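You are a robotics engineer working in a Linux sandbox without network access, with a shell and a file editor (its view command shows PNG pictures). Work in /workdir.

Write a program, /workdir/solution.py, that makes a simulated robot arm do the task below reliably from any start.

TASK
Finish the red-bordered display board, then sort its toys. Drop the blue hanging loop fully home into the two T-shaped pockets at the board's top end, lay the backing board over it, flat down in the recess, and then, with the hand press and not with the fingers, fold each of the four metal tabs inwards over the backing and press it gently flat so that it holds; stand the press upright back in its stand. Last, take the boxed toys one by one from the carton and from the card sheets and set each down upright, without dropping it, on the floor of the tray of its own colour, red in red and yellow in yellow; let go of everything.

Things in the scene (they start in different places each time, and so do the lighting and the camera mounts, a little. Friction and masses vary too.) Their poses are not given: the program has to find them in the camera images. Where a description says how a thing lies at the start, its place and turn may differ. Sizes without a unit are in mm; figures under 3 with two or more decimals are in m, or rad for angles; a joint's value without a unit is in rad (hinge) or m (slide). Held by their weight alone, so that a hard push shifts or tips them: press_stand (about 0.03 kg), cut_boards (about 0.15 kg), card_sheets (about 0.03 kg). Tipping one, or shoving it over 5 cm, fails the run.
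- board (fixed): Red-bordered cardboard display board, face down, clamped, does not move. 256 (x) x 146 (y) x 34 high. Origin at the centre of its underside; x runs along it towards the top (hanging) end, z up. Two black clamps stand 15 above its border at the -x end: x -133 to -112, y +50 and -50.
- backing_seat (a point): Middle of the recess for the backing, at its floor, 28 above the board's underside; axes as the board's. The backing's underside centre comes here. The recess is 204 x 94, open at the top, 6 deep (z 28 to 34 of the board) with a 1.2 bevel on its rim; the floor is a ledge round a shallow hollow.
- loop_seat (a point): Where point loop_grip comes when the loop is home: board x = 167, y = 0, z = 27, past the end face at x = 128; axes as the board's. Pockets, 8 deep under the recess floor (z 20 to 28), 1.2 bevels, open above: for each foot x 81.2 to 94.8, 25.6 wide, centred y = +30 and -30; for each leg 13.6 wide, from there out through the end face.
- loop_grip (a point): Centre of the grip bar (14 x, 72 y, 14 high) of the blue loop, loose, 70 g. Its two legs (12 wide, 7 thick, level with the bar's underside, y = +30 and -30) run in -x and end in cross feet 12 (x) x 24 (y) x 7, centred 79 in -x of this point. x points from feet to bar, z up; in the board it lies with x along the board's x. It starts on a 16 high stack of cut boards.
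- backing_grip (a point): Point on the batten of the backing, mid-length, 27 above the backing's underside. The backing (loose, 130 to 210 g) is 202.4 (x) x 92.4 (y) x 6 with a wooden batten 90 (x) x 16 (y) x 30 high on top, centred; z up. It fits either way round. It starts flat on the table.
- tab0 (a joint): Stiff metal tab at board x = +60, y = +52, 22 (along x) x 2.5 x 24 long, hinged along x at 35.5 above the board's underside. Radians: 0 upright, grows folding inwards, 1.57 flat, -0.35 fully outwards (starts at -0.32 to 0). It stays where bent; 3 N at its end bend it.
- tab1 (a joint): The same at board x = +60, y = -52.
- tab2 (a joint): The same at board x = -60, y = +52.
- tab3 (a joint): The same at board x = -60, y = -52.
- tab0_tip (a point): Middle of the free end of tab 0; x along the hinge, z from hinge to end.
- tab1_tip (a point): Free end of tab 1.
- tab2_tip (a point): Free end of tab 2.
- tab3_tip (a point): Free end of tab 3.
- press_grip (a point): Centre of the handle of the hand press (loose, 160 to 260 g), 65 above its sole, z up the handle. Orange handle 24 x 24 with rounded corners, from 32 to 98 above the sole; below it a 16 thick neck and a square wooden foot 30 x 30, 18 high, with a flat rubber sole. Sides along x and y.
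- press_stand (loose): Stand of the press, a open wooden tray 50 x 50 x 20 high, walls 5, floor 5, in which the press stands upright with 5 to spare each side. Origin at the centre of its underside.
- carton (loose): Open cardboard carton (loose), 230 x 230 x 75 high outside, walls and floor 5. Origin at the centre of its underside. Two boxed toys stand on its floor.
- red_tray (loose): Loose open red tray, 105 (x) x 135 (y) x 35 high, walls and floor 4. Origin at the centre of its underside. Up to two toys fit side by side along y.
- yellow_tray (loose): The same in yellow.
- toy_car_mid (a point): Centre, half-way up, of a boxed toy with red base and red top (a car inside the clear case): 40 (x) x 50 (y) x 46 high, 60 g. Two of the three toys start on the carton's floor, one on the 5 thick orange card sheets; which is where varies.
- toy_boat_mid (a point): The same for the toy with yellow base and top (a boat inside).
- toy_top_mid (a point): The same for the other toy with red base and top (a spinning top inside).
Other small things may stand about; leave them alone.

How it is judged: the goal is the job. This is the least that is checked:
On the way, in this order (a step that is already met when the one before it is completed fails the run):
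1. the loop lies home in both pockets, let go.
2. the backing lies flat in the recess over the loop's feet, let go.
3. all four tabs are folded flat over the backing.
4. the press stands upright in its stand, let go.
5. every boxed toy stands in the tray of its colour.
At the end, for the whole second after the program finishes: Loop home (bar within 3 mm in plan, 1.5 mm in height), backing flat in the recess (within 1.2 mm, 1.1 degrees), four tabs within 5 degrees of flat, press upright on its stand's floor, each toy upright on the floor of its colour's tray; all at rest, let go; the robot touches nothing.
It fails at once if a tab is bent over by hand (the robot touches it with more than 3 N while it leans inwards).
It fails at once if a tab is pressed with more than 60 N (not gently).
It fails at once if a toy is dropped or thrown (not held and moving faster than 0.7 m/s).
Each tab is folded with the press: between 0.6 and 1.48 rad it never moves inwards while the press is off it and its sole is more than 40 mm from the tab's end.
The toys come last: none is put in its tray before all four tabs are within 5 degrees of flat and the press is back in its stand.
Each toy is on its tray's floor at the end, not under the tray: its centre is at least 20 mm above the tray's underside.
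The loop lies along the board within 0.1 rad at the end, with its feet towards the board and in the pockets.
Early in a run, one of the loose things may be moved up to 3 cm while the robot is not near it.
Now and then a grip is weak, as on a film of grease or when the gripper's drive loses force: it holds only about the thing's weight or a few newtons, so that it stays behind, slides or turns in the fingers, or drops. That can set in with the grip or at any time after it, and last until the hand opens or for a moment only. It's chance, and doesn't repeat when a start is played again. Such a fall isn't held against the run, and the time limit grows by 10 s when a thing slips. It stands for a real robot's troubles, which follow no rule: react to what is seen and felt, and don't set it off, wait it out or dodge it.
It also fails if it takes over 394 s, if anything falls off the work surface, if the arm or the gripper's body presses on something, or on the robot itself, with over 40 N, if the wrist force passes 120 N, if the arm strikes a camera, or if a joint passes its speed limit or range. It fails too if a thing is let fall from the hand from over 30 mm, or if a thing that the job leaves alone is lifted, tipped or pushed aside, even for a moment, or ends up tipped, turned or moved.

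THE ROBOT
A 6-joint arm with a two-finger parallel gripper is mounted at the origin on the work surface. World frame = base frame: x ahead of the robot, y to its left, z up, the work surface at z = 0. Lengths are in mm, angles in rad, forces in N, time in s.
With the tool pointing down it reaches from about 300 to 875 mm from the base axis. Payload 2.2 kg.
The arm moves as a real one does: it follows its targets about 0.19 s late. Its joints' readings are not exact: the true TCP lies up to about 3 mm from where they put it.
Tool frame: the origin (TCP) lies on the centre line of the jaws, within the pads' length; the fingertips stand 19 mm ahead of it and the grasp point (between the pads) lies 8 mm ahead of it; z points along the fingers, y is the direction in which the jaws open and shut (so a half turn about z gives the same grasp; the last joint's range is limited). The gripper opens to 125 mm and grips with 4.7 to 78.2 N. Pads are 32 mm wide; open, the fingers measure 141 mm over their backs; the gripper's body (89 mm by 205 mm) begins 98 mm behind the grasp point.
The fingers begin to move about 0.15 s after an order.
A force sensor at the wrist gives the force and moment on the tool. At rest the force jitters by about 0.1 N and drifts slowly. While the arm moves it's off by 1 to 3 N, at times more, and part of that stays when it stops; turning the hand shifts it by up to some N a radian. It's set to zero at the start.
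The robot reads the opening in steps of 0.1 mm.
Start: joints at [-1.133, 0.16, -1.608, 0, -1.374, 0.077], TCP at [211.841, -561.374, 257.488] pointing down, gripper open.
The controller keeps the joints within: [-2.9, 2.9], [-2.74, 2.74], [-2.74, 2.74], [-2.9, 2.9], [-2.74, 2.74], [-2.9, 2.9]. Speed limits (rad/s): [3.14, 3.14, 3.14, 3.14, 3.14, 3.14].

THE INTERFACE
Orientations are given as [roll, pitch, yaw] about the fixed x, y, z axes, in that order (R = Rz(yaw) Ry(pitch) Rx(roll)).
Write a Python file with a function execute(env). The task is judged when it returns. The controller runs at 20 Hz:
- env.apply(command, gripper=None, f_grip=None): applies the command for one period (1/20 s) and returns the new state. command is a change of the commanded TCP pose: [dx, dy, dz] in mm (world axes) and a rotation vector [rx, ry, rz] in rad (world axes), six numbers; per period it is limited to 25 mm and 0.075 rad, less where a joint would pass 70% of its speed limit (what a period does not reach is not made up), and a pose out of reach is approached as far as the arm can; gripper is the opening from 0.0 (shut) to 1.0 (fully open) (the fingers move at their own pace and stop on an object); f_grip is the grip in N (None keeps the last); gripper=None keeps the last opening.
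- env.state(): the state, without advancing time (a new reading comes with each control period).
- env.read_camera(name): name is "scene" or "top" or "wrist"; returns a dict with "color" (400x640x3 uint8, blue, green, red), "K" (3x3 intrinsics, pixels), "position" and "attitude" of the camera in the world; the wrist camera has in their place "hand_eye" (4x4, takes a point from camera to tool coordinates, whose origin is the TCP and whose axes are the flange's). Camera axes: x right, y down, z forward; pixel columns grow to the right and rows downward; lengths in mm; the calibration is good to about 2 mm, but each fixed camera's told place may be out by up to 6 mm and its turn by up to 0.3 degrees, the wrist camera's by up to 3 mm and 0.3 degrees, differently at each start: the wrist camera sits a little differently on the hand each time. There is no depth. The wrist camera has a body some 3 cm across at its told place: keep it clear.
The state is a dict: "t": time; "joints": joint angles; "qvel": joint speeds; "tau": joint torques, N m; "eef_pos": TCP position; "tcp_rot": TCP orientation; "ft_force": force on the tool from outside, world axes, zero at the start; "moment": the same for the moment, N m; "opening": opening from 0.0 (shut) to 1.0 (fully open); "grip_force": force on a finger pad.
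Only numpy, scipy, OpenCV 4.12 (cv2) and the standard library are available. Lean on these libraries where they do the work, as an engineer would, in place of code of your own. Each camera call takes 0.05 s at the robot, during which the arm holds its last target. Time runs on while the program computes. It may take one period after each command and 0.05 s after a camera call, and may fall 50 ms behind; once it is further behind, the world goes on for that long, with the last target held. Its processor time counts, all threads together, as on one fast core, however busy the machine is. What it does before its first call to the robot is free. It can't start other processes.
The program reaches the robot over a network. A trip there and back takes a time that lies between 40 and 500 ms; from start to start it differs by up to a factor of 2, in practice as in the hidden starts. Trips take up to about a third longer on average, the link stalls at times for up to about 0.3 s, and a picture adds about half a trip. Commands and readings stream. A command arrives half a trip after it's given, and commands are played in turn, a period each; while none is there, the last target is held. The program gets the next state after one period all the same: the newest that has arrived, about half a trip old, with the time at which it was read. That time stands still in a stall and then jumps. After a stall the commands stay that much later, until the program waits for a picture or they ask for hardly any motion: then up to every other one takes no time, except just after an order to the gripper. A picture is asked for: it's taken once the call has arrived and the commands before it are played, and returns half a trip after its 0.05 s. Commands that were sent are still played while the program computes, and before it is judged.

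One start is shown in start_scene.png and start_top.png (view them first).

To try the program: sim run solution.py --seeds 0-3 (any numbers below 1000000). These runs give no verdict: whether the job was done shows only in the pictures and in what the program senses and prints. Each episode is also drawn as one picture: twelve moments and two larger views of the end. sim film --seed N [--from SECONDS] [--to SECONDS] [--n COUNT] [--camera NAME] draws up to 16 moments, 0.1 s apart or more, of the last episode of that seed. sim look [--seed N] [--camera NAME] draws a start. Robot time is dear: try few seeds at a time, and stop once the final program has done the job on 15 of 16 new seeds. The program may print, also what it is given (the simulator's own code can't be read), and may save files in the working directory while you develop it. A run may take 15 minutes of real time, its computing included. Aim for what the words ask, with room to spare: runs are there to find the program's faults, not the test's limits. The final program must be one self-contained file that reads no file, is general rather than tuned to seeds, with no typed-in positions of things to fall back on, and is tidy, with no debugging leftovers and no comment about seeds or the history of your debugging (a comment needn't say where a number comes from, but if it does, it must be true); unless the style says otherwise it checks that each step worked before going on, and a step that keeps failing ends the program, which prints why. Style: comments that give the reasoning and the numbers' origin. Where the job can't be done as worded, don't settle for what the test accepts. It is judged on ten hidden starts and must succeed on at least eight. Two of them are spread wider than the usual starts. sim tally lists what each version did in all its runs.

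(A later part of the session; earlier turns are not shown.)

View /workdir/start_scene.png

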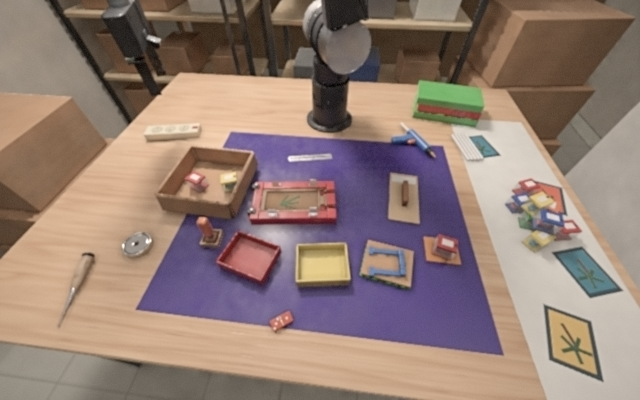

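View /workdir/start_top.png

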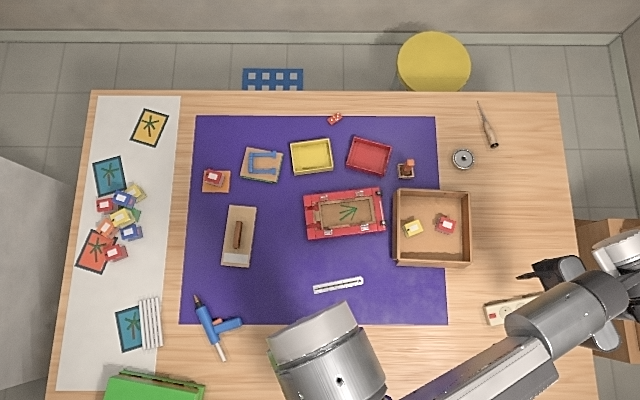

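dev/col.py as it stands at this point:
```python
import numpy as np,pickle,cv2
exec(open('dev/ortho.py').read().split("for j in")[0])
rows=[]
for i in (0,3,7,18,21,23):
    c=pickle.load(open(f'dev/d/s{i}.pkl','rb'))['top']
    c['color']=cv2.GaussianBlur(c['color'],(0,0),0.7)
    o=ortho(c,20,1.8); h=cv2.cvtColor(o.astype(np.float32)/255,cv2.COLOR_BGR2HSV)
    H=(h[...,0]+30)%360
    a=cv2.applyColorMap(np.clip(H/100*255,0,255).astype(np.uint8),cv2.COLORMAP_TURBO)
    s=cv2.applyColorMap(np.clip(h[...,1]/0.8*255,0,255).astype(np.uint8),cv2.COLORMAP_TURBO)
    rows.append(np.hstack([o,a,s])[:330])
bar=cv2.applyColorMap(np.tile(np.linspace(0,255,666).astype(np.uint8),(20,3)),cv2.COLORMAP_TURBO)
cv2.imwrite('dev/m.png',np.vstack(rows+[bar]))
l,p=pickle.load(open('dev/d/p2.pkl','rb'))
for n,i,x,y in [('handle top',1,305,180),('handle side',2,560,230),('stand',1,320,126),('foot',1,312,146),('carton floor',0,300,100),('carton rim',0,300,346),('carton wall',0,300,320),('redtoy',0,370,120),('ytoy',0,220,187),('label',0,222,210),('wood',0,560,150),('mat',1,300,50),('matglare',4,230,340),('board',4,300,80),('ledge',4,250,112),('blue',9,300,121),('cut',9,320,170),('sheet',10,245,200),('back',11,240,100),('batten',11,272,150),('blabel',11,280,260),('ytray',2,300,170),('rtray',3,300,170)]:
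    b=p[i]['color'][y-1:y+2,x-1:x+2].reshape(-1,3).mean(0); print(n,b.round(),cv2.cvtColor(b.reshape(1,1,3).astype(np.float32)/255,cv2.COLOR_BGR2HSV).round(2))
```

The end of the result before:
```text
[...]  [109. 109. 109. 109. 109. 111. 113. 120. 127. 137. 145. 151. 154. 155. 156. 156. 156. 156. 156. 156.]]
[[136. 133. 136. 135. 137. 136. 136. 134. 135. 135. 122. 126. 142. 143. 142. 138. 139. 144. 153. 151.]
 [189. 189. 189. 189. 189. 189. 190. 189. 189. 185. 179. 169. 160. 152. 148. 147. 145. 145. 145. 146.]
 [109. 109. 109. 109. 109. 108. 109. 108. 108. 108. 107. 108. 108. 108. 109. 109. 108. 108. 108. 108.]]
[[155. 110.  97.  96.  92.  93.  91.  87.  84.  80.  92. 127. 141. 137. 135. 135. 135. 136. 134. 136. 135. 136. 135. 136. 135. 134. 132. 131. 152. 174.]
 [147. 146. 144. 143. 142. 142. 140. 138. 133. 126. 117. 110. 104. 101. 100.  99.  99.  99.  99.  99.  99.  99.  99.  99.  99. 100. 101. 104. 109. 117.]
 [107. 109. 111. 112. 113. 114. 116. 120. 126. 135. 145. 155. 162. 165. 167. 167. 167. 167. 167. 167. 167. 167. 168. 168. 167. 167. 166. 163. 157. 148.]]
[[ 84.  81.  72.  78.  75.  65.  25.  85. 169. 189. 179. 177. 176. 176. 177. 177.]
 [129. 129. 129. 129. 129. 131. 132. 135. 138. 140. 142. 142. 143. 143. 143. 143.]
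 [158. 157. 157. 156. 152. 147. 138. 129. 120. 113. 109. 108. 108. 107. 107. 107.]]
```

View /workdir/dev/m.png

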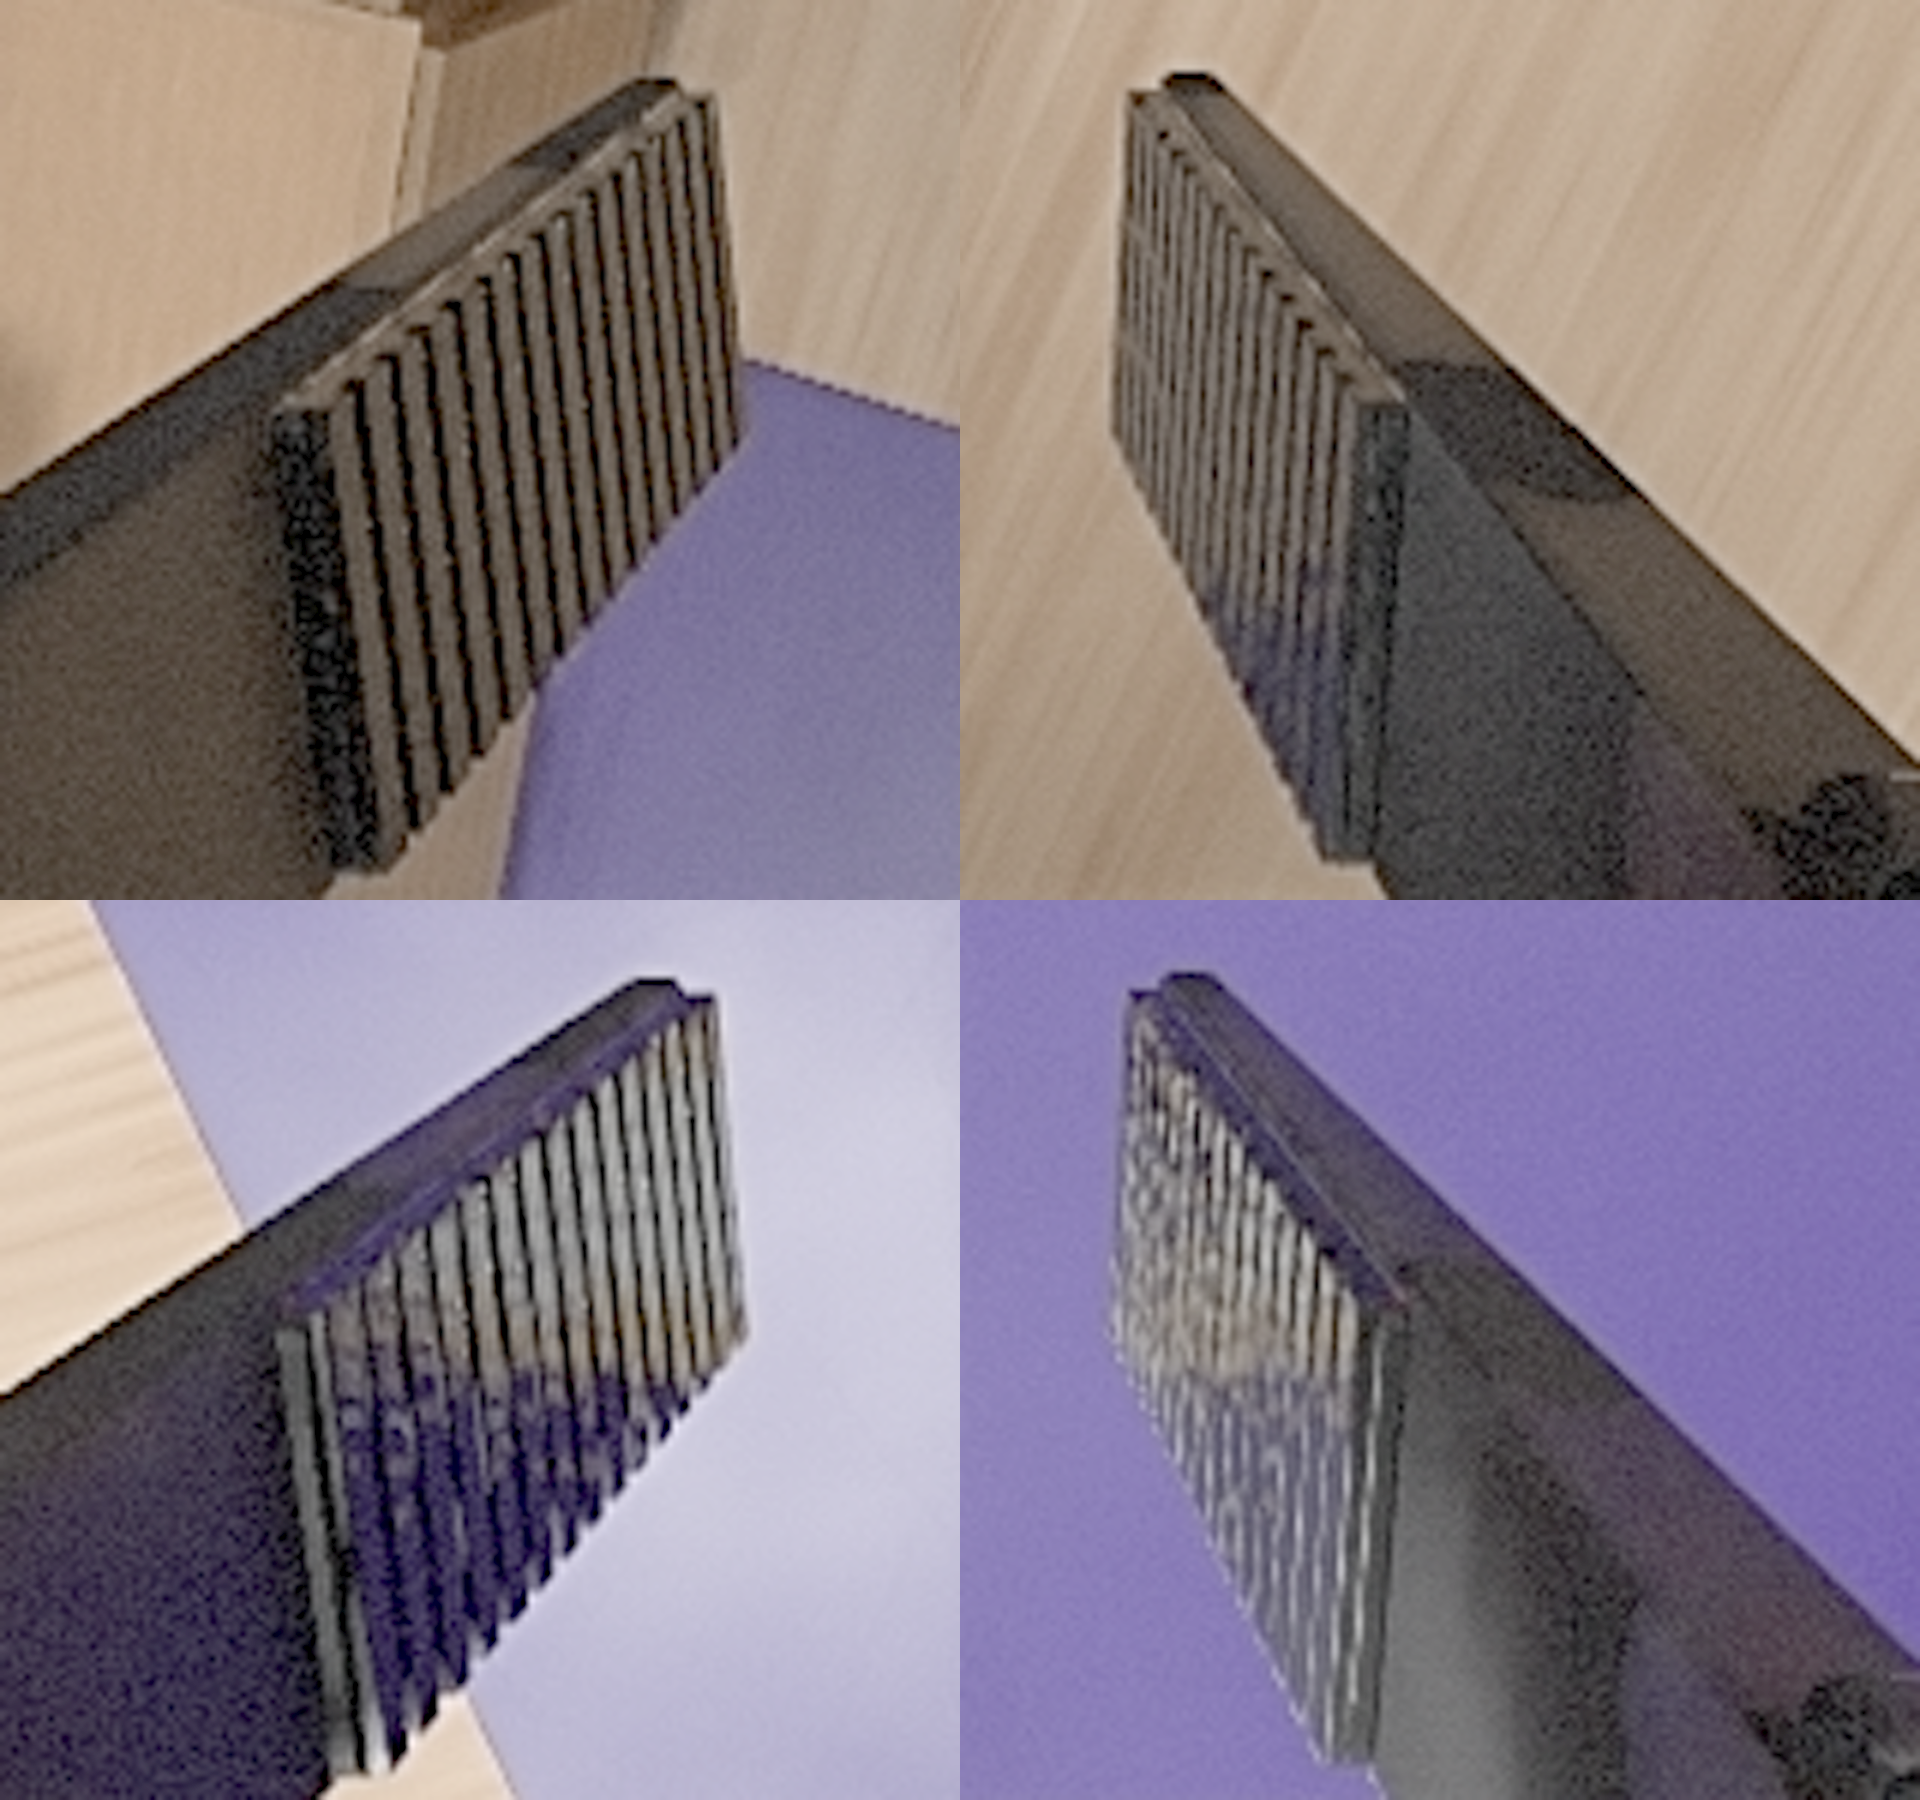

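```bash
cd /workdir; mkdir -p src; cat > src/a_vision.py <<'E'
from dataclasses import dataclass

import cv2
import numpy as np
from scipy.optimize import least_squares
from scipy.spatial.transform import Rotation

cv2.setNumThreads(1)  # all threads count against the clock, so more of them gain nothing


# ---------------------------------------------------------------- geometry

def pose(x=0.0, y=0.0, z=0.0, yaw=0.0):
    """4x4 transform of a level thing."""
    c, s = np.cos(yaw), np.sin(yaw)
    return np.array([[c, -s, 0, x], [s, c, 0, y], [0, 0, 1, z], [0, 0, 0, 1.0]])


def transform(position, rotation):
    T = np.eye(4)
    T[:3, :3], T[:3, 3] = rotation.as_matrix(), position
    return T


def carry(T, points):
    """Points given in the frame T, expressed in the frame outside it."""
    return np.asarray(points, float) @ T[:3, :3].T + T[:3, 3]


def yaw_of(T):
    return np.arctan2(T[1, 0], T[0, 0])


def tilt_of(T):
    return np.arccos(np.clip(T[2, 2], -1, 1))


def wrap(angle, period=2 * np.pi):
    return (angle + period / 2) % period - period / 2


inv = np.linalg.inv
norm = np.linalg.norm


# ---------------------------------------------------------------- pictures

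# Hue (degrees: centre, half width) and least saturation of each paint, read off pictures under
# several lightings. Hue hardly moves with the light; glare washes the saturation out.
PAINTS = {
    "red": (0, 13, 0.22),
    "orange": (19, 7, 0.45),
    "tan": (30, 13, 0.14),
    "yellow": (53, 11, 0.22),
    "blue": (212, 18, 0.15),
}

# Gripper, in the tool frame (from the robot's description).
MAX_OPENING = 125.0
FINGERTIP = 19.0
PAD_HALF_WIDTH = 16.0
FINGER_THICKNESS = 8.0
PALM = -90.0


def ramp(value, low, high):
    return np.clip((value - low) / (high - low), 0, 1)


class View:
    """A picture with the pose of the camera that took it."""

    def __init__(self, shot, camera):
        self.K, self.camera = shot["K"], camera
        self.ycc = cv2.cvtColor(shot["color"], cv2.COLOR_BGR2YCrCb).astype(np.float32)
        smooth = cv2.GaussianBlur(shot["color"].astype(np.float32) / 255, (0, 0), 0.7)
        self.hsv = cv2.cvtColor(smooth, cv2.COLOR_BGR2HSV)
        self.clear = np.ones(self.ycc.shape[:2], np.float32)  # 0 where the hand is in the way
        self.maps = {}

    def project(self, points):
        p = carry(inv(self.camera), points) @ self.K.T
        return p[..., :2] / p[..., 2:]

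    def mask_hand(self, tool, gap):
        """Blank out the fingers and the gripper's body, with 2 mm to spare."""
        w = PAD_HALF_WIDTH + 3
        boxes = [((-w, w), (s * (gap / 2 - 1), s * (gap / 2 + FINGER_THICKNESS + 3)), (PALM, FINGERTIP + 1))
                 for s in (-1, 1)]
        boxes.append(((-47, 47), (-105, 105), (PALM - 10, PALM)))
        for box in boxes:
            corners = np.stack(np.meshgrid(*box), -1).reshape(-1, 3)
            hull = cv2.convexHull(self.project(carry(tool, corners)).round().astype(np.int32))
            cv2.fillConvexPoly(self.clear, hull, 0)

    def colour(self, name):
        """How much each pixel looks like the named paint, 0 to 1."""
        if name not in self.maps:
            h, s, v = cv2.split(self.hsv)
            if name == "white":
                m = ramp(s, 0.32, 0.12) * ramp(v, 0.4, 0.6)
            elif name == "dark":
                m = ramp(v, 0.5, 0.3)
            elif name == "light":
                m = v
            else:
                hue, width, sat = PAINTS[name]
                m = (ramp(abs(wrap(h - hue, 360)), width + 3, width - 3)
                     * ramp(s, sat - 0.06, sat + 0.06) * ramp(v, 0.1, 0.2))
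            self.maps[name] = (m * self.clear).astype(np.float32)
        return self.maps[name]

    def share(self, name, points):
        """Mean of a paint over those of the world points that can be seen."""
        uv = self.project(points)[None]
        return sample(self.colour(name), uv).sum() / max(sample(self.clear, uv).sum(), 1.0)


def sample(image, uv):
    return cv2.remap(image, uv.astype(np.float32), None, cv2.INTER_LINEAR)


# ---------------------------------------------------------------- models

@dataclass
class Model:
    """What a thing looks like, in its own frame.

    patches: (paint, weight, x, y, half x, half y, z), level rectangles for the coarse search.
    walls: upright faces whose outline is fitted, as made by walls().
    """
    name: str
    paint: str
    period: float  # turn after which it looks the same
    patches: list
    walls: np.ndarray


def walls(corners, z0, z1, closed=True, step=3.0, margin=2.0):
    """Samples (x, y, tangent x, tangent y, z0, z1) along an outline with the thing on its left."""
    corners = np.array(corners + corners[:closed], float)
    rows = []
    for a, b in zip(corners, corners[1:]):
        length = norm(b - a)
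        tangent = (b - a) / length
        for d in np.linspace(margin, length - margin, max(int(length / step), 2)):
            rows.append([*(a + d * tangent), *tangent, z0, z1])
    return np.array(rows)


def rectangle(hx, hy, x=0.0, y=0.0):
    return [(x - hx, y - hy), (x + hx, y - hy), (x + hx, y + hy), (x - hx, y + hy)]


def frame(paint, weight, hx, hy, width, z):
    """Four patches that make a band of the given width inside the rectangle hx, hy."""
    w = width / 2
    return ([(paint, weight / 4, s * (hx - w), 0, w, hy, z) for s in (-1, 1)]
            + [(paint, weight / 4, 0, s * (hy - w), hx, w, z) for s in (-1, 1)])


def both_sides(paint, weight, x, y, hx, hy, z):
    return [(paint, weight / 2, x, s * y, hx, hy, z) for s in (-1, 1)]


# Sizes are those of the task description. The labels on the backing and on the toys' lids and
# the thickness of the lids were measured in pictures.
BOARD = Model(
    "board", "red", 2 * np.pi,
    frame("red", 1, 126, 71, 20, 34) + frame("red", -0.4, 142, 87, 10, 34)
    + [("red", -0.6, 0, 0, 75, 42, 28)]
    + both_sides("red", 0.15, 90, 30, 6, 9, 20) + both_sides("dark", 0.15, -122, 50, 9, 7, 49),
    np.vstack([walls([(128, 39), (128, 73), (-128, 73), (-128, 60)], 0, 34, False),
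               walls([(-128, -60), (-128, -73), (128, -73), (128, -39)], 0, 34, False),
               walls([(128, -21), (128, 21)], 0, 34, False),
               walls([(-128, 40), (-128, -40)], 0, 34, False),
               walls([(78, -47), (-102, -47), (-102, 47), (78, 47)], 28, 33, False)]))

# The loop's frame is on its underside, below the middle of the bar.
LOOP = Model(
    "loop", "blue", 2 * np.pi,
    [("blue", 0.35, 0, 0, 6, 35, 14), ("blue", -0.3, -45, 0, 30, 15, 7), ("blue", -0.15, 17, 0, 5, 35, 7)]
    + both_sides("blue", 0.45, -42, 30, 34, 5, 7) + both_sides("blue", 0.2, -79, 30, 5, 11, 7)
    + both_sides("blue", -0.2, -35, 46, 30, 4, 7),
    np.vstack([walls([(-9, y + 6), (-73, y + 6), (-73, y + 12), (-85, y + 12), (-85, y - 12), (-73, y - 12),
                      (-73, y - 6), (-9, y - 6)], 0.4, 6.6, False, 2.0) for y in (-30, 30)]
              + [walls([(-5, -36), (7, -36), (7, 36), (-5, 36)], 1, 13, False, 2.0, 3.0),
                 walls([(-7, 22), (-7, -22)], 1, 13, False, 2.0)]))

BACKING = Model(
    "backing", "tan", 2 * np.pi,
    [("tan", 0.6, 18, 0, 80, 43, 6), ("white", 0.5, -80, 0, 11, 38, 6), ("white", -0.5, 18, 0, 75, 40, 6),
     ("light", -1, 0, 0, 42, 6, 36)] + both_sides("light", 1, 0, 34, 42, 8, 6)
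    + frame("tan", -0.4, 113, 58, 9, 6),
    walls(rectangle(101.2, 46.2), 0, 6))

# The press's frame is in the middle of its sole.
PRESS = Model(
    "press", "orange", np.pi / 2,
    [("orange", 0.25, 0, 0, 8, 8, z) for z in (45, 62, 80, 96)] + frame("orange", -1, 30, 30, 10, 96)
    + frame("red", -1, 30, 30, 10, 70),
    walls(rectangle(12, 12), 34, 96, step=1.5, margin=4.0))

STAND = Model(
    "stand", "tan", np.pi / 2,
    frame("tan", 0.5, 25, 25, 5, 20) + frame("light", 1.5, 25, 25, 5, 20) + frame("light", -1, 20, 20, 4, 20)
    + frame("tan", -0.5, 36, 36, 6, 10) + frame("light", -0.5, 31, 31, 5, 10),
    walls(rectangle(25, 25), 0.5, 19.5, step=2.0))

TRAYS = {c: Model(c + " tray", c, np.pi,
                  frame(c, 0.6, 51, 66, 8, 35) + [(c, 0.4, 0, 0, 40, 55, 4)] + frame(c, -0.6, 68, 83, 10, 20),
                  walls(rectangle(52.5, 67.5), 0.5, 34.5))
         for c in ("red", "yellow")}

# A toy's frame is on its underside.
TOYS = {c: Model(c + " toy", c, np.pi,
                 frame(c, 0.7, 19, 24, 7, 46) + [("white", 0.5, 0, 0, 7, 11, 46)]
                 + frame(c, -0.5, 34, 39, 8, 46) + frame("white", -0.7, 40, 45, 16, 46),
                 walls(rectangle(20, 25), 43, 46, step=2.0))
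        for c in ("red", "yellow")}


# ---------------------------------------------------------------- finding things

def search(views, model, centre, radius, z=0.0, cell=2.0, yaws=None, allowed=None):
    """Coarse pose of a level thing within a square about centre: returns (pose, score).

    For each turn the pictures are laid on the planes of the model's patches in the model's axes,
    where the mean of a paint over a patch is a box filter. allowed(x, y) rules places out.
    """
    reach = max(max(abs(p[2]) + p[4], abs(p[3]) + p[5]) for p in model.patches)
    n, pad = int(radius / cell), int(reach / cell) + 2
    size = 2 * (n + pad) + 1
    if yaws is None:  # steps in which the farthest patch moves by some three cells
        yaws = np.linspace(0, model.period, int(model.period * reach / (3 * cell)) + 1, endpoint=False)
    gx, gy = np.meshgrid(*[np.arange(-n, n + 1, dtype=np.float32) * cell] * 2)
    outside = np.hypot(gx, gy) > radius
    best = (None, -np.inf)
    for yaw in yaws:
        T = pose(*centre[:2], z, yaw)
        score = np.zeros_like(gx)
        for view in views:
            P = view.K @ (inv(view.camera) @ T)[:3]
            sums = {}
            for paint, weight, x, y, hx, hy, h in model.patches:
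                if (paint, h) not in sums:
                    o = -(n + pad) * cell
                    H = P @ [[cell, 0, o], [0, cell, o], [0, 0, h], [0, 0, 1]]
                    sums[paint, h] = cv2.integral(cv2.warpPerspective(
                        view.colour(paint), H, (size, size), flags=cv2.INTER_LINEAR | cv2.WARP_INVERSE_MAP),
                        sdepth=cv2.CV_32F)
                S, m = sums[paint, h], 2 * n + 1
                x0, x1, y0, y1 = (int(np.floor(pad + 1 + e / cell)) for e in (x - hx, x + hx, y - hy, y + hy))
                x1, y1 = max(x1, x0 + 1), max(y1, y0 + 1)
                score += weight / len(views) / ((x1 - x0) * (y1 - y0)) * (
                    S[y1:y1 + m, x1:x1 + m] - S[y0:y0 + m, x1:x1 + m]
                    - S[y1:y1 + m, x0:x0 + m] + S[y0:y0 + m, x0:x0 + m])
        score[outside] = -np.inf
        if allowed is not None:
            score[~allowed(T[0, 3] + T[0, 0] * gx + T[0, 1] * gy, T[1, 3] + T[1, 0] * gx + T[1, 1] * gy)] = -np.inf
        i = np.unravel_index(score.argmax(), score.shape)
        if score[i] > best[1]:
            best = (T @ pose(gx[i], gy[i]), float(score[i]))
    return best


def find_edges(view, points, tangents, outward, paint, reach):
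    """Look for a thing's outline within reach pixels of world points on it.

    Returns the pixels found, the outline's normals, which points can be seen and which were found.
    """
    uv = view.project(points)
    along = view.project(points + tangents) - uv
    along /= norm(along, axis=1, keepdims=True)
    normal = along[:, ::-1] * [1, -1]
    normal *= np.sign(((view.project(points + outward) - uv) * normal).sum(1, keepdims=True))
    pad = 7  # half pixels; the cameras smear colour over about 3 pixels to either side
    offsets = np.arange(-2 * reach - pad, 2 * reach + pad + 1) / 2
    line = uv[:, None] + offsets[:, None] * normal[:, None]
    profile = sum(sample(view.ycc, line + d * along[:, None]) for d in (-1, 0, 1)) / 3
    slope = np.gradient(profile, 0.5, axis=1)
    strength = norm(slope * [1, 3, 3], axis=2)[:, pad:-pad]  # smeared colour needs the greater weight
    painted = sample(view.colour(paint), line)
    # A true edge has the thing's paint inside it and, more likely than not, another one outside.
    gate = painted[:, :-2 * pad] * (1 - 0.75 * painted[:, 2 * pad:])
    peak = np.zeros_like(strength)
    peak[:, 1:-1] = (strength[:, 1:-1] >= strength[:, :-2]) & (strength[:, 1:-1] > strength[:, 2:])
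    merit = peak * gate * np.sqrt(strength) * np.exp(-0.5 * (offsets[pad:-pad] / reach) ** 2)
    rows, k = np.arange(len(uv)), merit.argmax(1).clip(1, merit.shape[1] - 2)
    a, b, c = (strength[rows, k + d] for d in (-1, 0, 1))
    shift = offsets[pad + k] + 0.25 * (c - a) / np.maximum(2 * b - a - c, 1e-3)
    seen = sample(view.clear, line[:, len(offsets) // 2 + np.array([-pad, 0, pad])]).min(1) > 0.99
    return uv + shift[:, None] * normal, normal, seen, seen & (merit[rows, k] > 0.4) & (b > 4)


def fit(view, model, guess, sigma_z=3.0, sigma_tilt=0.003, sigma_xy=10.0, reaches=(9, 5, 3, 2)):
    """Refine a pose by laying the model's outline on the picture's edges.

    The sigmas say how far the guess can be trusted. Returns the pose and the share of the
    visible outline that lies within a pixel of an edge.
    """
    w = model.walls
    tangents = np.c_[w[:, 2:4], np.zeros(len(w))]
    outward = np.cross(tangents, [0, 0, 1])
    sigma = np.array([sigma_xy, sigma_xy, sigma_z, sigma_tilt, sigma_tilt, 0.3])

    def moved(q):
        return guess @ transform(q[:3], Rotation.from_rotvec(q[3:]))

    q = np.zeros(6)
    for reach in reaches:
        T = moved(q)
        # The outline runs along a wall's foot where the camera sees the wall, else along its top.
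        eye = carry(inv(T), view.camera[:3, 3])
        facing = ((eye[:2] - w[:, :2]) * outward[:, :2]).sum(1) > 0
        points = np.c_[w[:, :2], np.where(facing, w[:, 4], w[:, 5])]
        uv, normal, seen, found = find_edges(view, carry(T, points), tangents @ T[:3, :3].T,
                                             outward @ T[:3, :3].T, model.paint, reach)
        if found.sum() < 12:
            return T, 0.0

        def misses(q):
            return ((view.project(carry(moved(q), points[found])) - uv[found]) * normal[found]).sum(1)

        def residuals(q):
            # Cauchy loss on the edges only. Neighbouring samples err together, hence the 0.5.
            m, scale = misses(q), reach / 4
            return np.r_[0.5 * np.sign(m) * scale * np.sqrt(np.log1p((m / scale) ** 2)), q / sigma]

        q = least_squares(residuals, q, x_scale=sigma, method="lm", max_nfev=70, ftol=1e-3).x
    return moved(q), float((abs(misses(q)) < 1).sum() / seen.sum())
E
cat > dev/t1.py <<'E'
import pickle,time
exec(open('src/a_vision.py').read())
np.set_printoptions(precision=2,suppress=True,linewidth=200)
def wview(c,he=None):
    s=c['state'];tool=transform(s['eef_pos'],Rotation.from_euler('xyz',s['tcp_rot']))
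    v=View(c,tool@(c['hand_eye'] if he is None else he)); v.mask_hand(tool,s['opening']*125); return v
def draw(im,v,m,T,col=(0,255,0),f=1):
    w=m.walls; out=np.c_[w[:,3],-w[:,2]]; eye=carry(inv(T),v.camera[:3,3]); fa=((eye[:2]-w[:,:2])*out).sum(1)>0
    for u in v.project(carry(T,np.c_[w[:,:2],np.where(fa,w[:,4],w[:,5])])): cv2.circle(im,tuple(((u+.5)*f-.5).round().astype(int)),0 if f==1 else 1,col,-1)
def desc(T): return np.r_[T[:3,3],np.degrees(Rotation.from_matrix(T[:3,:3]).as_euler('xyz'))]
if __name__=='__main__':
  l,p=pickle.load(open('dev/d/p2.pkl','rb'))
  ims=[]
  for i,m,c,z in [(4,BOARD,(517,-32),0),(5,BOARD,(517,-32),0),(6,BOARD,(517,-32),0),(7,BOARD,(517,-32),0),(8,BOARD,(517,-32),0),(9,LOOP,(675,258),16),(10,LOOP,(675,258),16),(11,BACKING,(365,273),0),(1,PRESS,(640,-312),5),(2,PRESS,(640,-312),5),(1,STAND,(640,-312),0),(2,STAND,(640,-312),0),(2,TRAYS['yellow'],(672,-150),0),(3,TRAYS['red'],(705,42),0),(10,TOYS['red'],(615,372),5),(0,TOYS['red'],(490,-390),5),(0,TOYS['yellow'],(440,-290),5)]:
    v=wview(p[i]);t=time.process_time()
    T,s=search([v],m,c,45,z,cell=1.5);t1=time.process_time()
    T2,q=fit(v,m,T,sigma_tilt=.02 if m is BOARD else .003)
    print(i,m.name,desc(T),round(s,2),desc(T2),round(q,2),round(t1-t,2),round(time.process_time()-t1,2))
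    im=p[i]['color'].copy();im[v.clear==0]//=2;draw(im,v,m,T2);ims.append(im)
  cv2.imwrite('dev/m.png',np.vstack([np.hstack([ims[j] for j in r]) for r in ((0,2,4),(5,7,8),(9,11,16))]))
E
python3 dev/t1.py
```

View /workdir/dev/m.png

```text
4 board [509.58 -30.88   0.     0.     0.    81.41] 0.7 [508.   -31.71   1.85  -0.19   0.87  81.79] 0.92 0.55 0.02
5 board [512.35 -32.96   0.     0.     0.    83.22] 0.89 [507.89 -31.43   2.17   0.14   0.36  81.85] 0.93 0.52 0.03
6 board [505.15 -57.39   0.     0.     0.   -99.5 ] 0.4 [505.42 -55.73   3.62   0.03   0.1  -98.15] 0.89 0.56 0.02
7 board [509.67 -20.27   0.     0.     0.    81.41] 0.32 [511.21 -20.57   3.52  -0.4   -0.1   81.92] 0.82 0.54 0.02
8 board [509.14 -33.85   0.     0.     0.    81.41] 0.42 [508.55 -32.99   3.66  -0.42  -0.12  81.87] 1.0 0.55 0.02
9 loop [669.57 255.03  16.     0.     0.    42.71] 0.75 [668.24 256.29  15.86   0.02  -0.    43.42] 0.66 0.09 0.02
10 loop [669.57 255.03  16.     0.     0.    42.71] 1.0 [669.17 254.19  14.33  -0.01   0.    43.22] 0.85 0.07 0.02
11 backing [365.   283.92   0.     0.     0.   -15.95] 0.74 [368.46 287.85  -0.67   0.    -0.01 -16.35] 1.0 0.38 0.02
1 press [ 632.5 -318.     5.     0.     0.     0. ] 0.92 [ 635.67 -318.1     4.29   -0.      0.02  -12.02] 0.7 0.02 0.01
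2 press [ 657.59 -289.13    5.      0.      0.     24.55] 0.41 [ 657.59 -289.13    5.      0.      0.     24.55] 0.0 0.02 0.0
1 stand [ 635.65 -317.11    0.      0.      0.     76.15] 0.89 [ 634.86 -316.56   -0.31    0.     -0.     76.77] 0.79 0.02 0.01
2 stand [ 637.47 -316.01    0.      0.      0.     76.15] 0.5 [ 636.61 -317.7    -0.68    0.     -0.     76.9 ] 0.86 0.01 0.01
2 yellow tray [ 664.38 -150.68    0.      0.      0.    173.79] 0.77 [ 662.48 -150.67    0.32   -0.     -0.    172.34] 1.0 0.05 0.01
3 red tray [694.5  39.    0.    0.    0.    0. ] 0.76 [694.69  39.94  -0.4   -0.    -0.    -0.99] 1.0 0.06 0.01
10 red toy [604.5 367.5   5.    0.    0.    0. ] 1.17 [604.07 368.35   4.22  -0.     0.     0.28] 0.95 0.02 0.01
0 red toy [ 479.71 -395.6     5.      0.      0.    168.75] 1.19 [ 478.32 -397.88    4.55   -0.      0.    171.02] 0.97 0.02 0.02
0 yellow toy [ 434.  -294.5    5.     0.     0.     0. ] 0.89 [ 432.9  -294.53    6.02    0.     -0.     -3.7 ] 0.8 0.02 0.02
```

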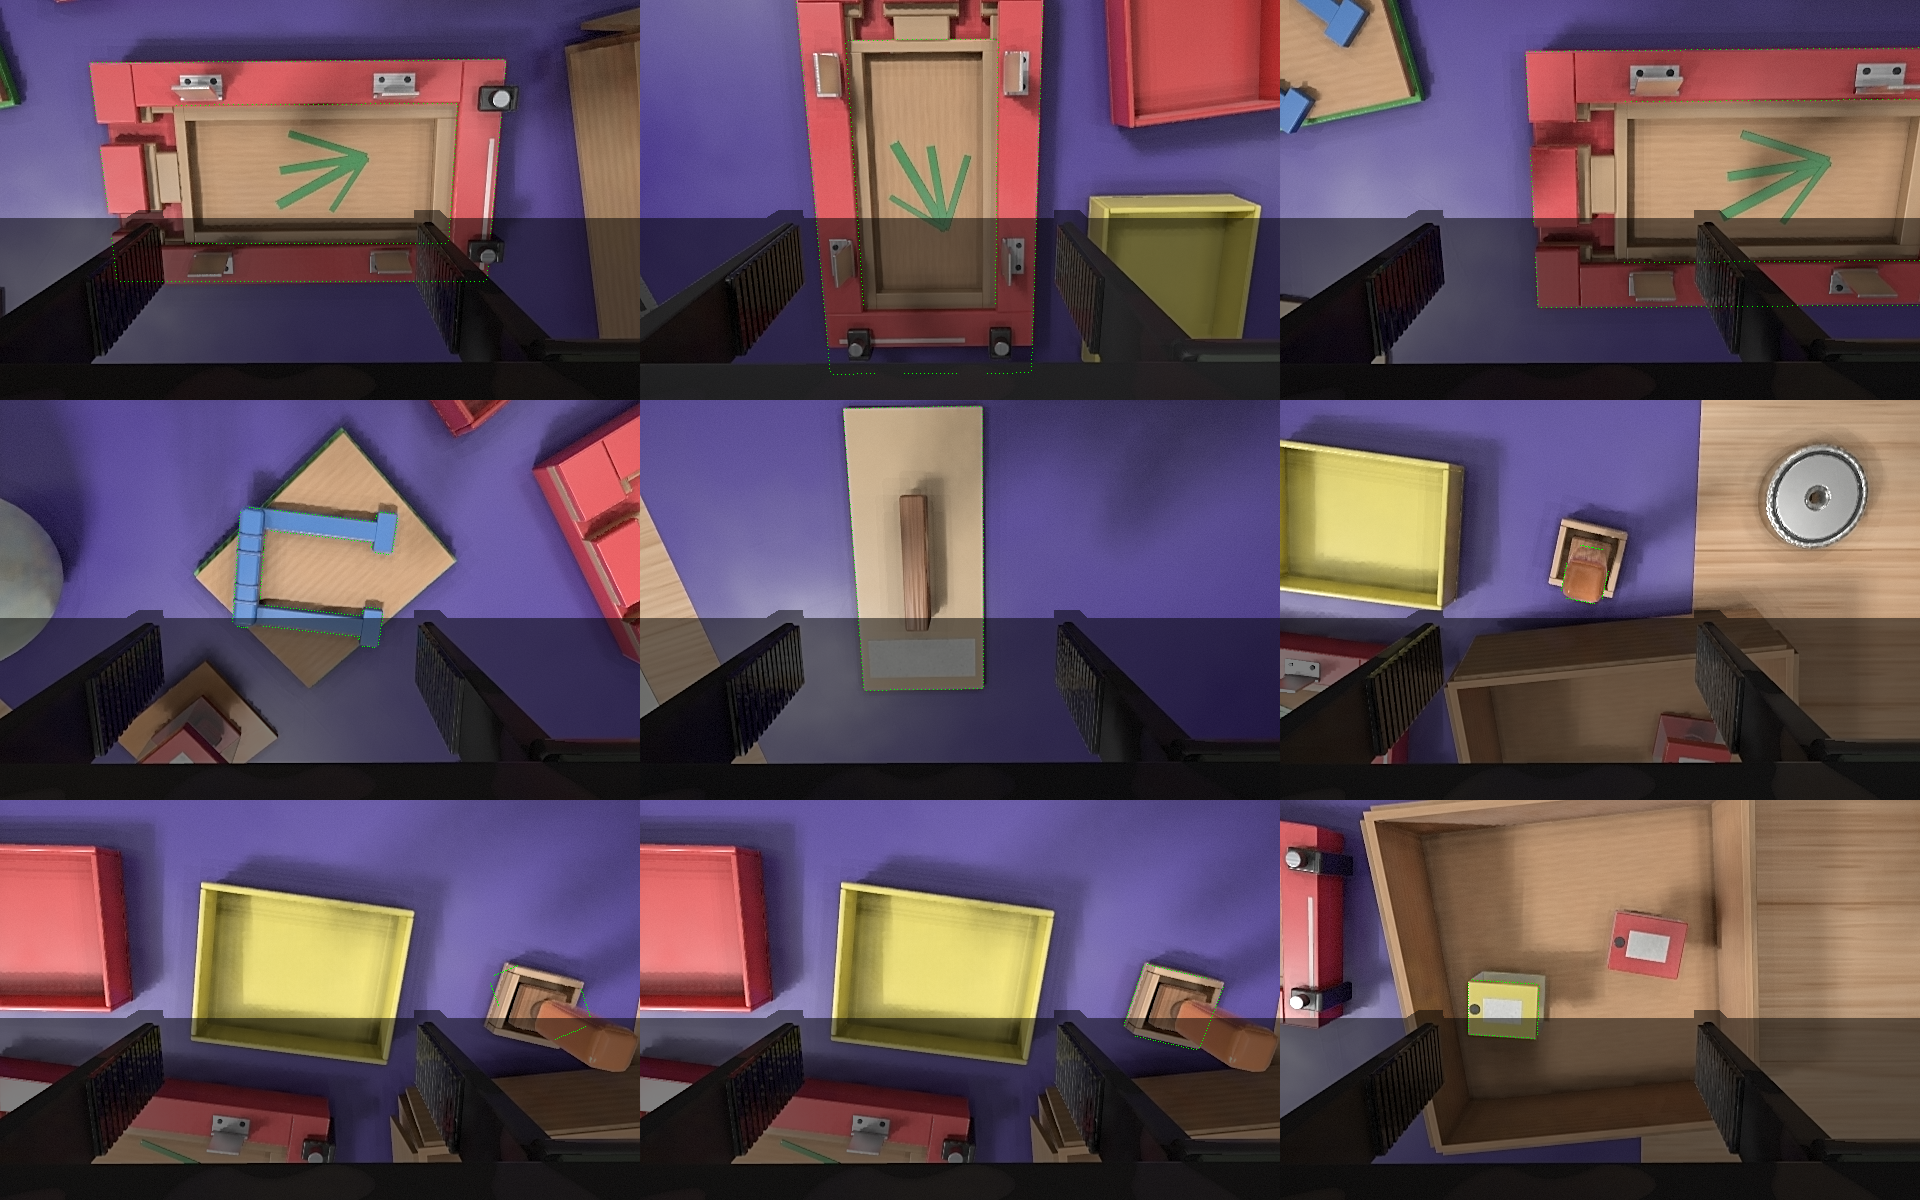

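```bash
cd /workdir; sed -i 's/boxes.append(((-47, 47), (-105, 105), (PALM - 10, PALM)))/boxes.append(((-30, 12), (-105, 105), (PALM - 1, PALM)))  # the rail, as seen in pictures/' src/a_vision.py; python3 dev/t1.py; cat > dev/t2.py <<'E'
__name__='x'
exec(open('dev/t1.py').read())
l,p=pickle.load(open('dev/d/p2.pkl','rb'))
def resid(v,m,T):
    w=m.walls; tg=np.c_[w[:,2:4],0*w[:,0]];out=np.cross(tg,[0,0,1]); eye=carry(inv(T),v.camera[:3,3]); fa=((eye[:2]-w[:,:2])*out[:,:2]).sum(1)>0
    P=carry(T,np.c_[w[:,:2],np.where(fa,w[:,4],w[:,5])])
    uv,n,seen,found=find_edges(v,P,tg@T[:3,:3].T,out@T[:3,:3].T,m.paint,3)
    r=((uv-v.project(P))*n).sum(1); key=np.c_[out[:,:2],(w[:,:2]*out[:,:2]).sum(1)].round(1)
    for k in np.unique(key,axis=0):
        s=(key==k).all(1)&found
        if s.sum()>2: print('   ',k,fa[s].mean().round(1),s.sum(),np.median(r[s]).round(2),r[s].std().round(2), np.round([np.median(x) for x in np.array_split(r[s],3)],2))
if 1:
  for i in (4,5,6,7,8):
    v=wview(p[i]);T,q=fit(v,BOARD,pose(508,-32,0,np.radians(81.8)),sigma_tilt=.02);print(i,desc(T),q);resid(v,BOARD,T)
  for i in (9,10):
    v=wview(p[i]);T,q=fit(v,LOOP,pose(669,255,16,np.radians(43)));print(i,desc(T),q);resid(v,LOOP,T)
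E
python3 dev/t2.py
```

```text
4 board [509.38 -32.6    0.     0.     0.    83.22] 0.91 [507.47 -31.77   2.15   0.67   0.24  81.86] 0.9 0.5 0.03
5 board [507.89 -32.43   0.     0.     0.    83.22] 1.05 [507.36 -31.26   2.79   0.83   0.2   81.87] 0.94 0.5 0.02
6 board [510.84 -32.59   0.     0.     0.    81.41] 0.82 [508.59 -33.7    3.68   0.02   0.11  81.9 ] 0.95 0.48 0.02
7 board [508.33 -29.17   0.     0.     0.    81.41] 0.81 [509.62 -31.7    3.16  -0.29   0.06  81.86] 0.94 0.49 0.02
8 board [507.65 -33.62   0.     0.     0.    81.41] 0.69 [508.61 -32.75   2.73  -0.35  -0.51  81.89] 0.99 0.46 0.02
9 loop [668.47 254.01  16.     0.     0.    42.71] 1.0 [668.69 255.96  15.38   0.01  -0.    43.15] 0.78 0.07 0.02
10 loop [669.57 255.03  16.     0.     0.    42.71] 1.0 [669.17 254.2   14.34  -0.01   0.    43.22] 0.85 0.07 0.02
11 backing [369.33 282.68   0.     0.     0.   -15.95] 1.24 [368.38 287.86  -0.51  -0.01  -0.   -16.35] 1.0 0.25 0.01
1 press [ 634.7  -317.31    5.      0.      0.      8.18] 0.87 [ 635.68 -318.14    4.44   -0.      0.02  -10.69] 0.75 0.01 0.01
2 press [ 637.12 -313.71    5.      0.      0.     57.27] 0.75 [ 637.85 -317.42    4.84    0.01   -0.     76.64] 0.63 0.01 0.02
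1 stand [ 635.65 -317.11    0.      0.      0.     76.15] 0.89 [ 634.86 -316.56   -0.31    0.     -0.     76.77] 0.79 0.01 0.01
2 stand [ 638.56 -317.83    0.      0.      0.     76.15] 0.81 [ 637.22 -318.22   -1.46    0.     -0.     76.88] 0.75 0.01 0.01
2 yellow tray [ 662.89 -150.52    0.      0.      0.    173.79] 0.99 [ 662.53 -150.65    0.03   -0.01   -0.01  172.34] 1.0 0.05 0.01
3 red tray [694.5  39.    0.    0.    0.    0. ] 1.0 [694.68  39.94  -0.59  -0.01  -0.01  -1.07] 1.0 0.05 0.01
10 red toy [604.5 367.5   5.    0.    0.    0. ] 1.16 [604.08 368.32   4.3   -0.     0.     0.18] 0.98 0.02 0.01
0 red toy [ 479.71 -395.6     5.      0.      0.    168.75] 1.19 [ 478.32 -397.88    4.55   -0.      0.    171.02] 0.97 0.02 0.01
0 yellow toy [ 432.5 -294.5    5.     0.     0.     0. ] 1.18 [ 432.37 -294.51    6.39    0.      0.     -4.21] 0.74 0.02 0.01
4 [507.47 -31.77   2.14   0.64   0.26  81.86] 0.9126506024096386
    [ -1.  -0. 128.] 0.0 30 0.06 0.3 [-0.1  -0.    0.17]
    [  0.  -1. -47.] 1.0 51 0.37 0.52 [0.48 0.01 0.06]
    [ 0. -1. 73.] 0.0 85 0.31 0.09 [0.31 0.31 0.31]
    [  0.   1. -47.] 0.0 60 0.75 0.45 [1.01 0.6  0.55]
    [ 0.  1. 73.] 0.0 56 0.53 0.36 [0.97 0.49 0.2 ]
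    [   1.   -0. -102.] 1.0 25 0.47 0.19 [0.41 0.52 0.57]
    [  1.   0. 128.] 0.0 25 -0.42 0.29 [-0.06 -0.38 -0.62]
5 [507.36 -31.27   2.77   0.84   0.2   81.87] 0.9449035812672176
    [ -1.  -0. 128.] 0.0 30 0.03 0.24 [-0.01 -0.    0.09]
    [  0.  -1. -47.] 1.0 58 0.17 0.97 [ 0.55 -1.08  0.45]
    [ 0. -1. 73.] 0.0 85 0.47 0.17 [0.51 0.46 0.41]
    [  0.   1. -47.] 0.0 60 0.5 0.2 [0.58 0.49 0.26]
    [ 0.  1. 73.] 0.0 73 0.27 0.26 [0.42 0.43 0.04]
    [   1.   -0. -102.] 1.0 31 0.51 0.37 [0.43 0.52 0.54]
    [  1.   0. 128.] 0.0 26 -0.49 0.25 [-0.3  -0.48 -0.57]
6 [508.58 -33.7    3.67   0.03   0.12  81.9 ] 0.9436201780415431
    [ -1.  -0. 128.] 0.0 34 0.33 0.17 [0.32 0.43 0.  ]
    [  0.  -1. -47.] 1.0 60 -0.58 0.81 [ 0.65 -0.77 -0.93]
    [ 0. -1. 73.] 0.0 76 0.04 0.2 [0.05 0.03 0.08]
    [  0.   1. -47.] 1.0 60 0.05 0.18 [0.01 0.04 0.11]
    [ 0.  1. 73.] 0.0 76 -0.02 0.17 [ 0.03 -0.02 -0.07]
    [   1.   -0. -102.] 1.0 31 0.34 0.16 [0.47 0.11 0.39]
7 [509.62 -31.81   3.22  -0.33   0.02  81.86] 0.9313725490196079
    [  0.  -1. -47.] 1.0 60 -0.38 0.66 [-0.11 -0.54 -0.5 ]
    [ 0. -1. 73.] 0.0 71 0.22 0.16 [0.29 0.28 0.13]
    [  0.   1. -47.] 1.0 57 0.11 0.2 [ 0.21 -0.    0.11]
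    [ 0.  1. 73.] 0.0 77 0.01 0.13 [ 0.02  0.06 -0.11]
    [   1.   -0. -102.] 1.0 13 2.36 0.56 [1.52 2.47 1.84]
    [  1.   0. 128.] 0.0 26 -0.12 0.14 [-0.2  -0.12 -0.05]
8 [508.61 -32.74   2.73  -0.35  -0.51  81.89] 0.9921259842519685
    [  0.  -1. -47.] 1.0 44 0.56 0.31 [0.62 0.52 0.77]
    [ 0. -1. 73.] 0.0 68 0.14 0.14 [0.2  0.14 0.11]
    [  0.   1. -47.] 0.0 53 0.4 0.19 [0.58 0.4  0.29]
    [ 0.  1. 73.] 0.0 53 0.26 0.21 [-0.    0.28  0.35]
    [  1.   0. 128.] 0.0 36 0.02 0.22 [-0.04 -0.07  0.12]
9 [668.69 255.98  15.32   0.01  -0.    43.14] 0.810077519379845
    [-1. -0.  7.] 1.0 20 -0.61 0.9 [-0.1  -1.25 -0.05]
    [-1. -0. 85.] 0.0 24 -0.05 0.28 [-0.05 -0.23  0.09]
    [  0.  -1. -24.] 1.0 20 -1.14 0.29 [-1.04 -1.06 -1.44]
    [  0.  -1. -18.] 1.0 6 -0.44 0.2 [-0.27 -0.6  -0.3 ]
    [ 0. -1. 36.] 1.0 38 -0.85 0.51 [-0.91 -0.89 -0.24]
    [ 0. -1. 42.] 1.0 6 -0.7 0.19 [-0.48 -0.84 -0.76]
    [  0.   1. -24.] 0.0 32 -0.48 0.19 [-0.38 -0.51 -0.5 ]
    [  0.   1. -18.] 0.0 6 -0.62 0.18 [-0.49 -0.46 -0.71]
    [ 0.  1. 36.] 0.0 38 -0.13 0.21 [-0.05 -0.14 -0.16]
    [ 0.  1. 42.] 0.0 6 0.07 0.19 [0.02 0.21 0.18]
    [  1.  -0. -73.] 1.0 12 -1.07 0.75 [-0.28 -1.07 -1.72]
    [1. 0. 7.] 0.0 36 -0.08 0.47 [ 0.08 -0.19 -0.27]
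10 [669.15 254.18  14.32  -0.01   0.    43.23] 0.8527131782945736
    [-1. -0.  7.] 0.0 22 -1.06 0.53 [-1.2  -1.14 -0.82]
    [-1. -0. 85.] 0.0 24 -0.22 0.3 [-0.39 -0.19 -0.04]
    [  0.  -1. -24.] 0.0 32 -0.97 0.21 [-1.02 -0.89 -0.9 ]
    [  0.  -1. -18.] 0.0 6 -0.83 0.3 [-0.47 -0.74 -0.84]
    [ 0. -1. 36.] 0.0 38 -0.28 0.31 [-0.36 -0.17 -0.45]
    [ 0. -1. 42.] 0.0 6 -0.55 0.33 [ 0.02 -0.61 -0.7 ]
    [  0.   1. -24.] 1.0 32 -0.56 0.37 [-0.73 -0.53 -0.51]
    [  0.   1. -18.] 1.0 6 -0.56 0.07 [-0.56 -0.51 -0.66]
    [ 0.  1. 36.] 1.0 38 -0.32 0.21 [-0.39 -0.18 -0.28]
    [ 0.  1. 42.] 1.0 6 0.54 0.46 [-0.08  0.55  0.52]
    [  1.  -0. -73.] 1.0 12 -0.44 0.28 [-0.38 -0.51 -0.42]
    [1. 0. 7.] 1.0 36 -0.17 0.67 [-0.54 -0.13 -0.13]
```

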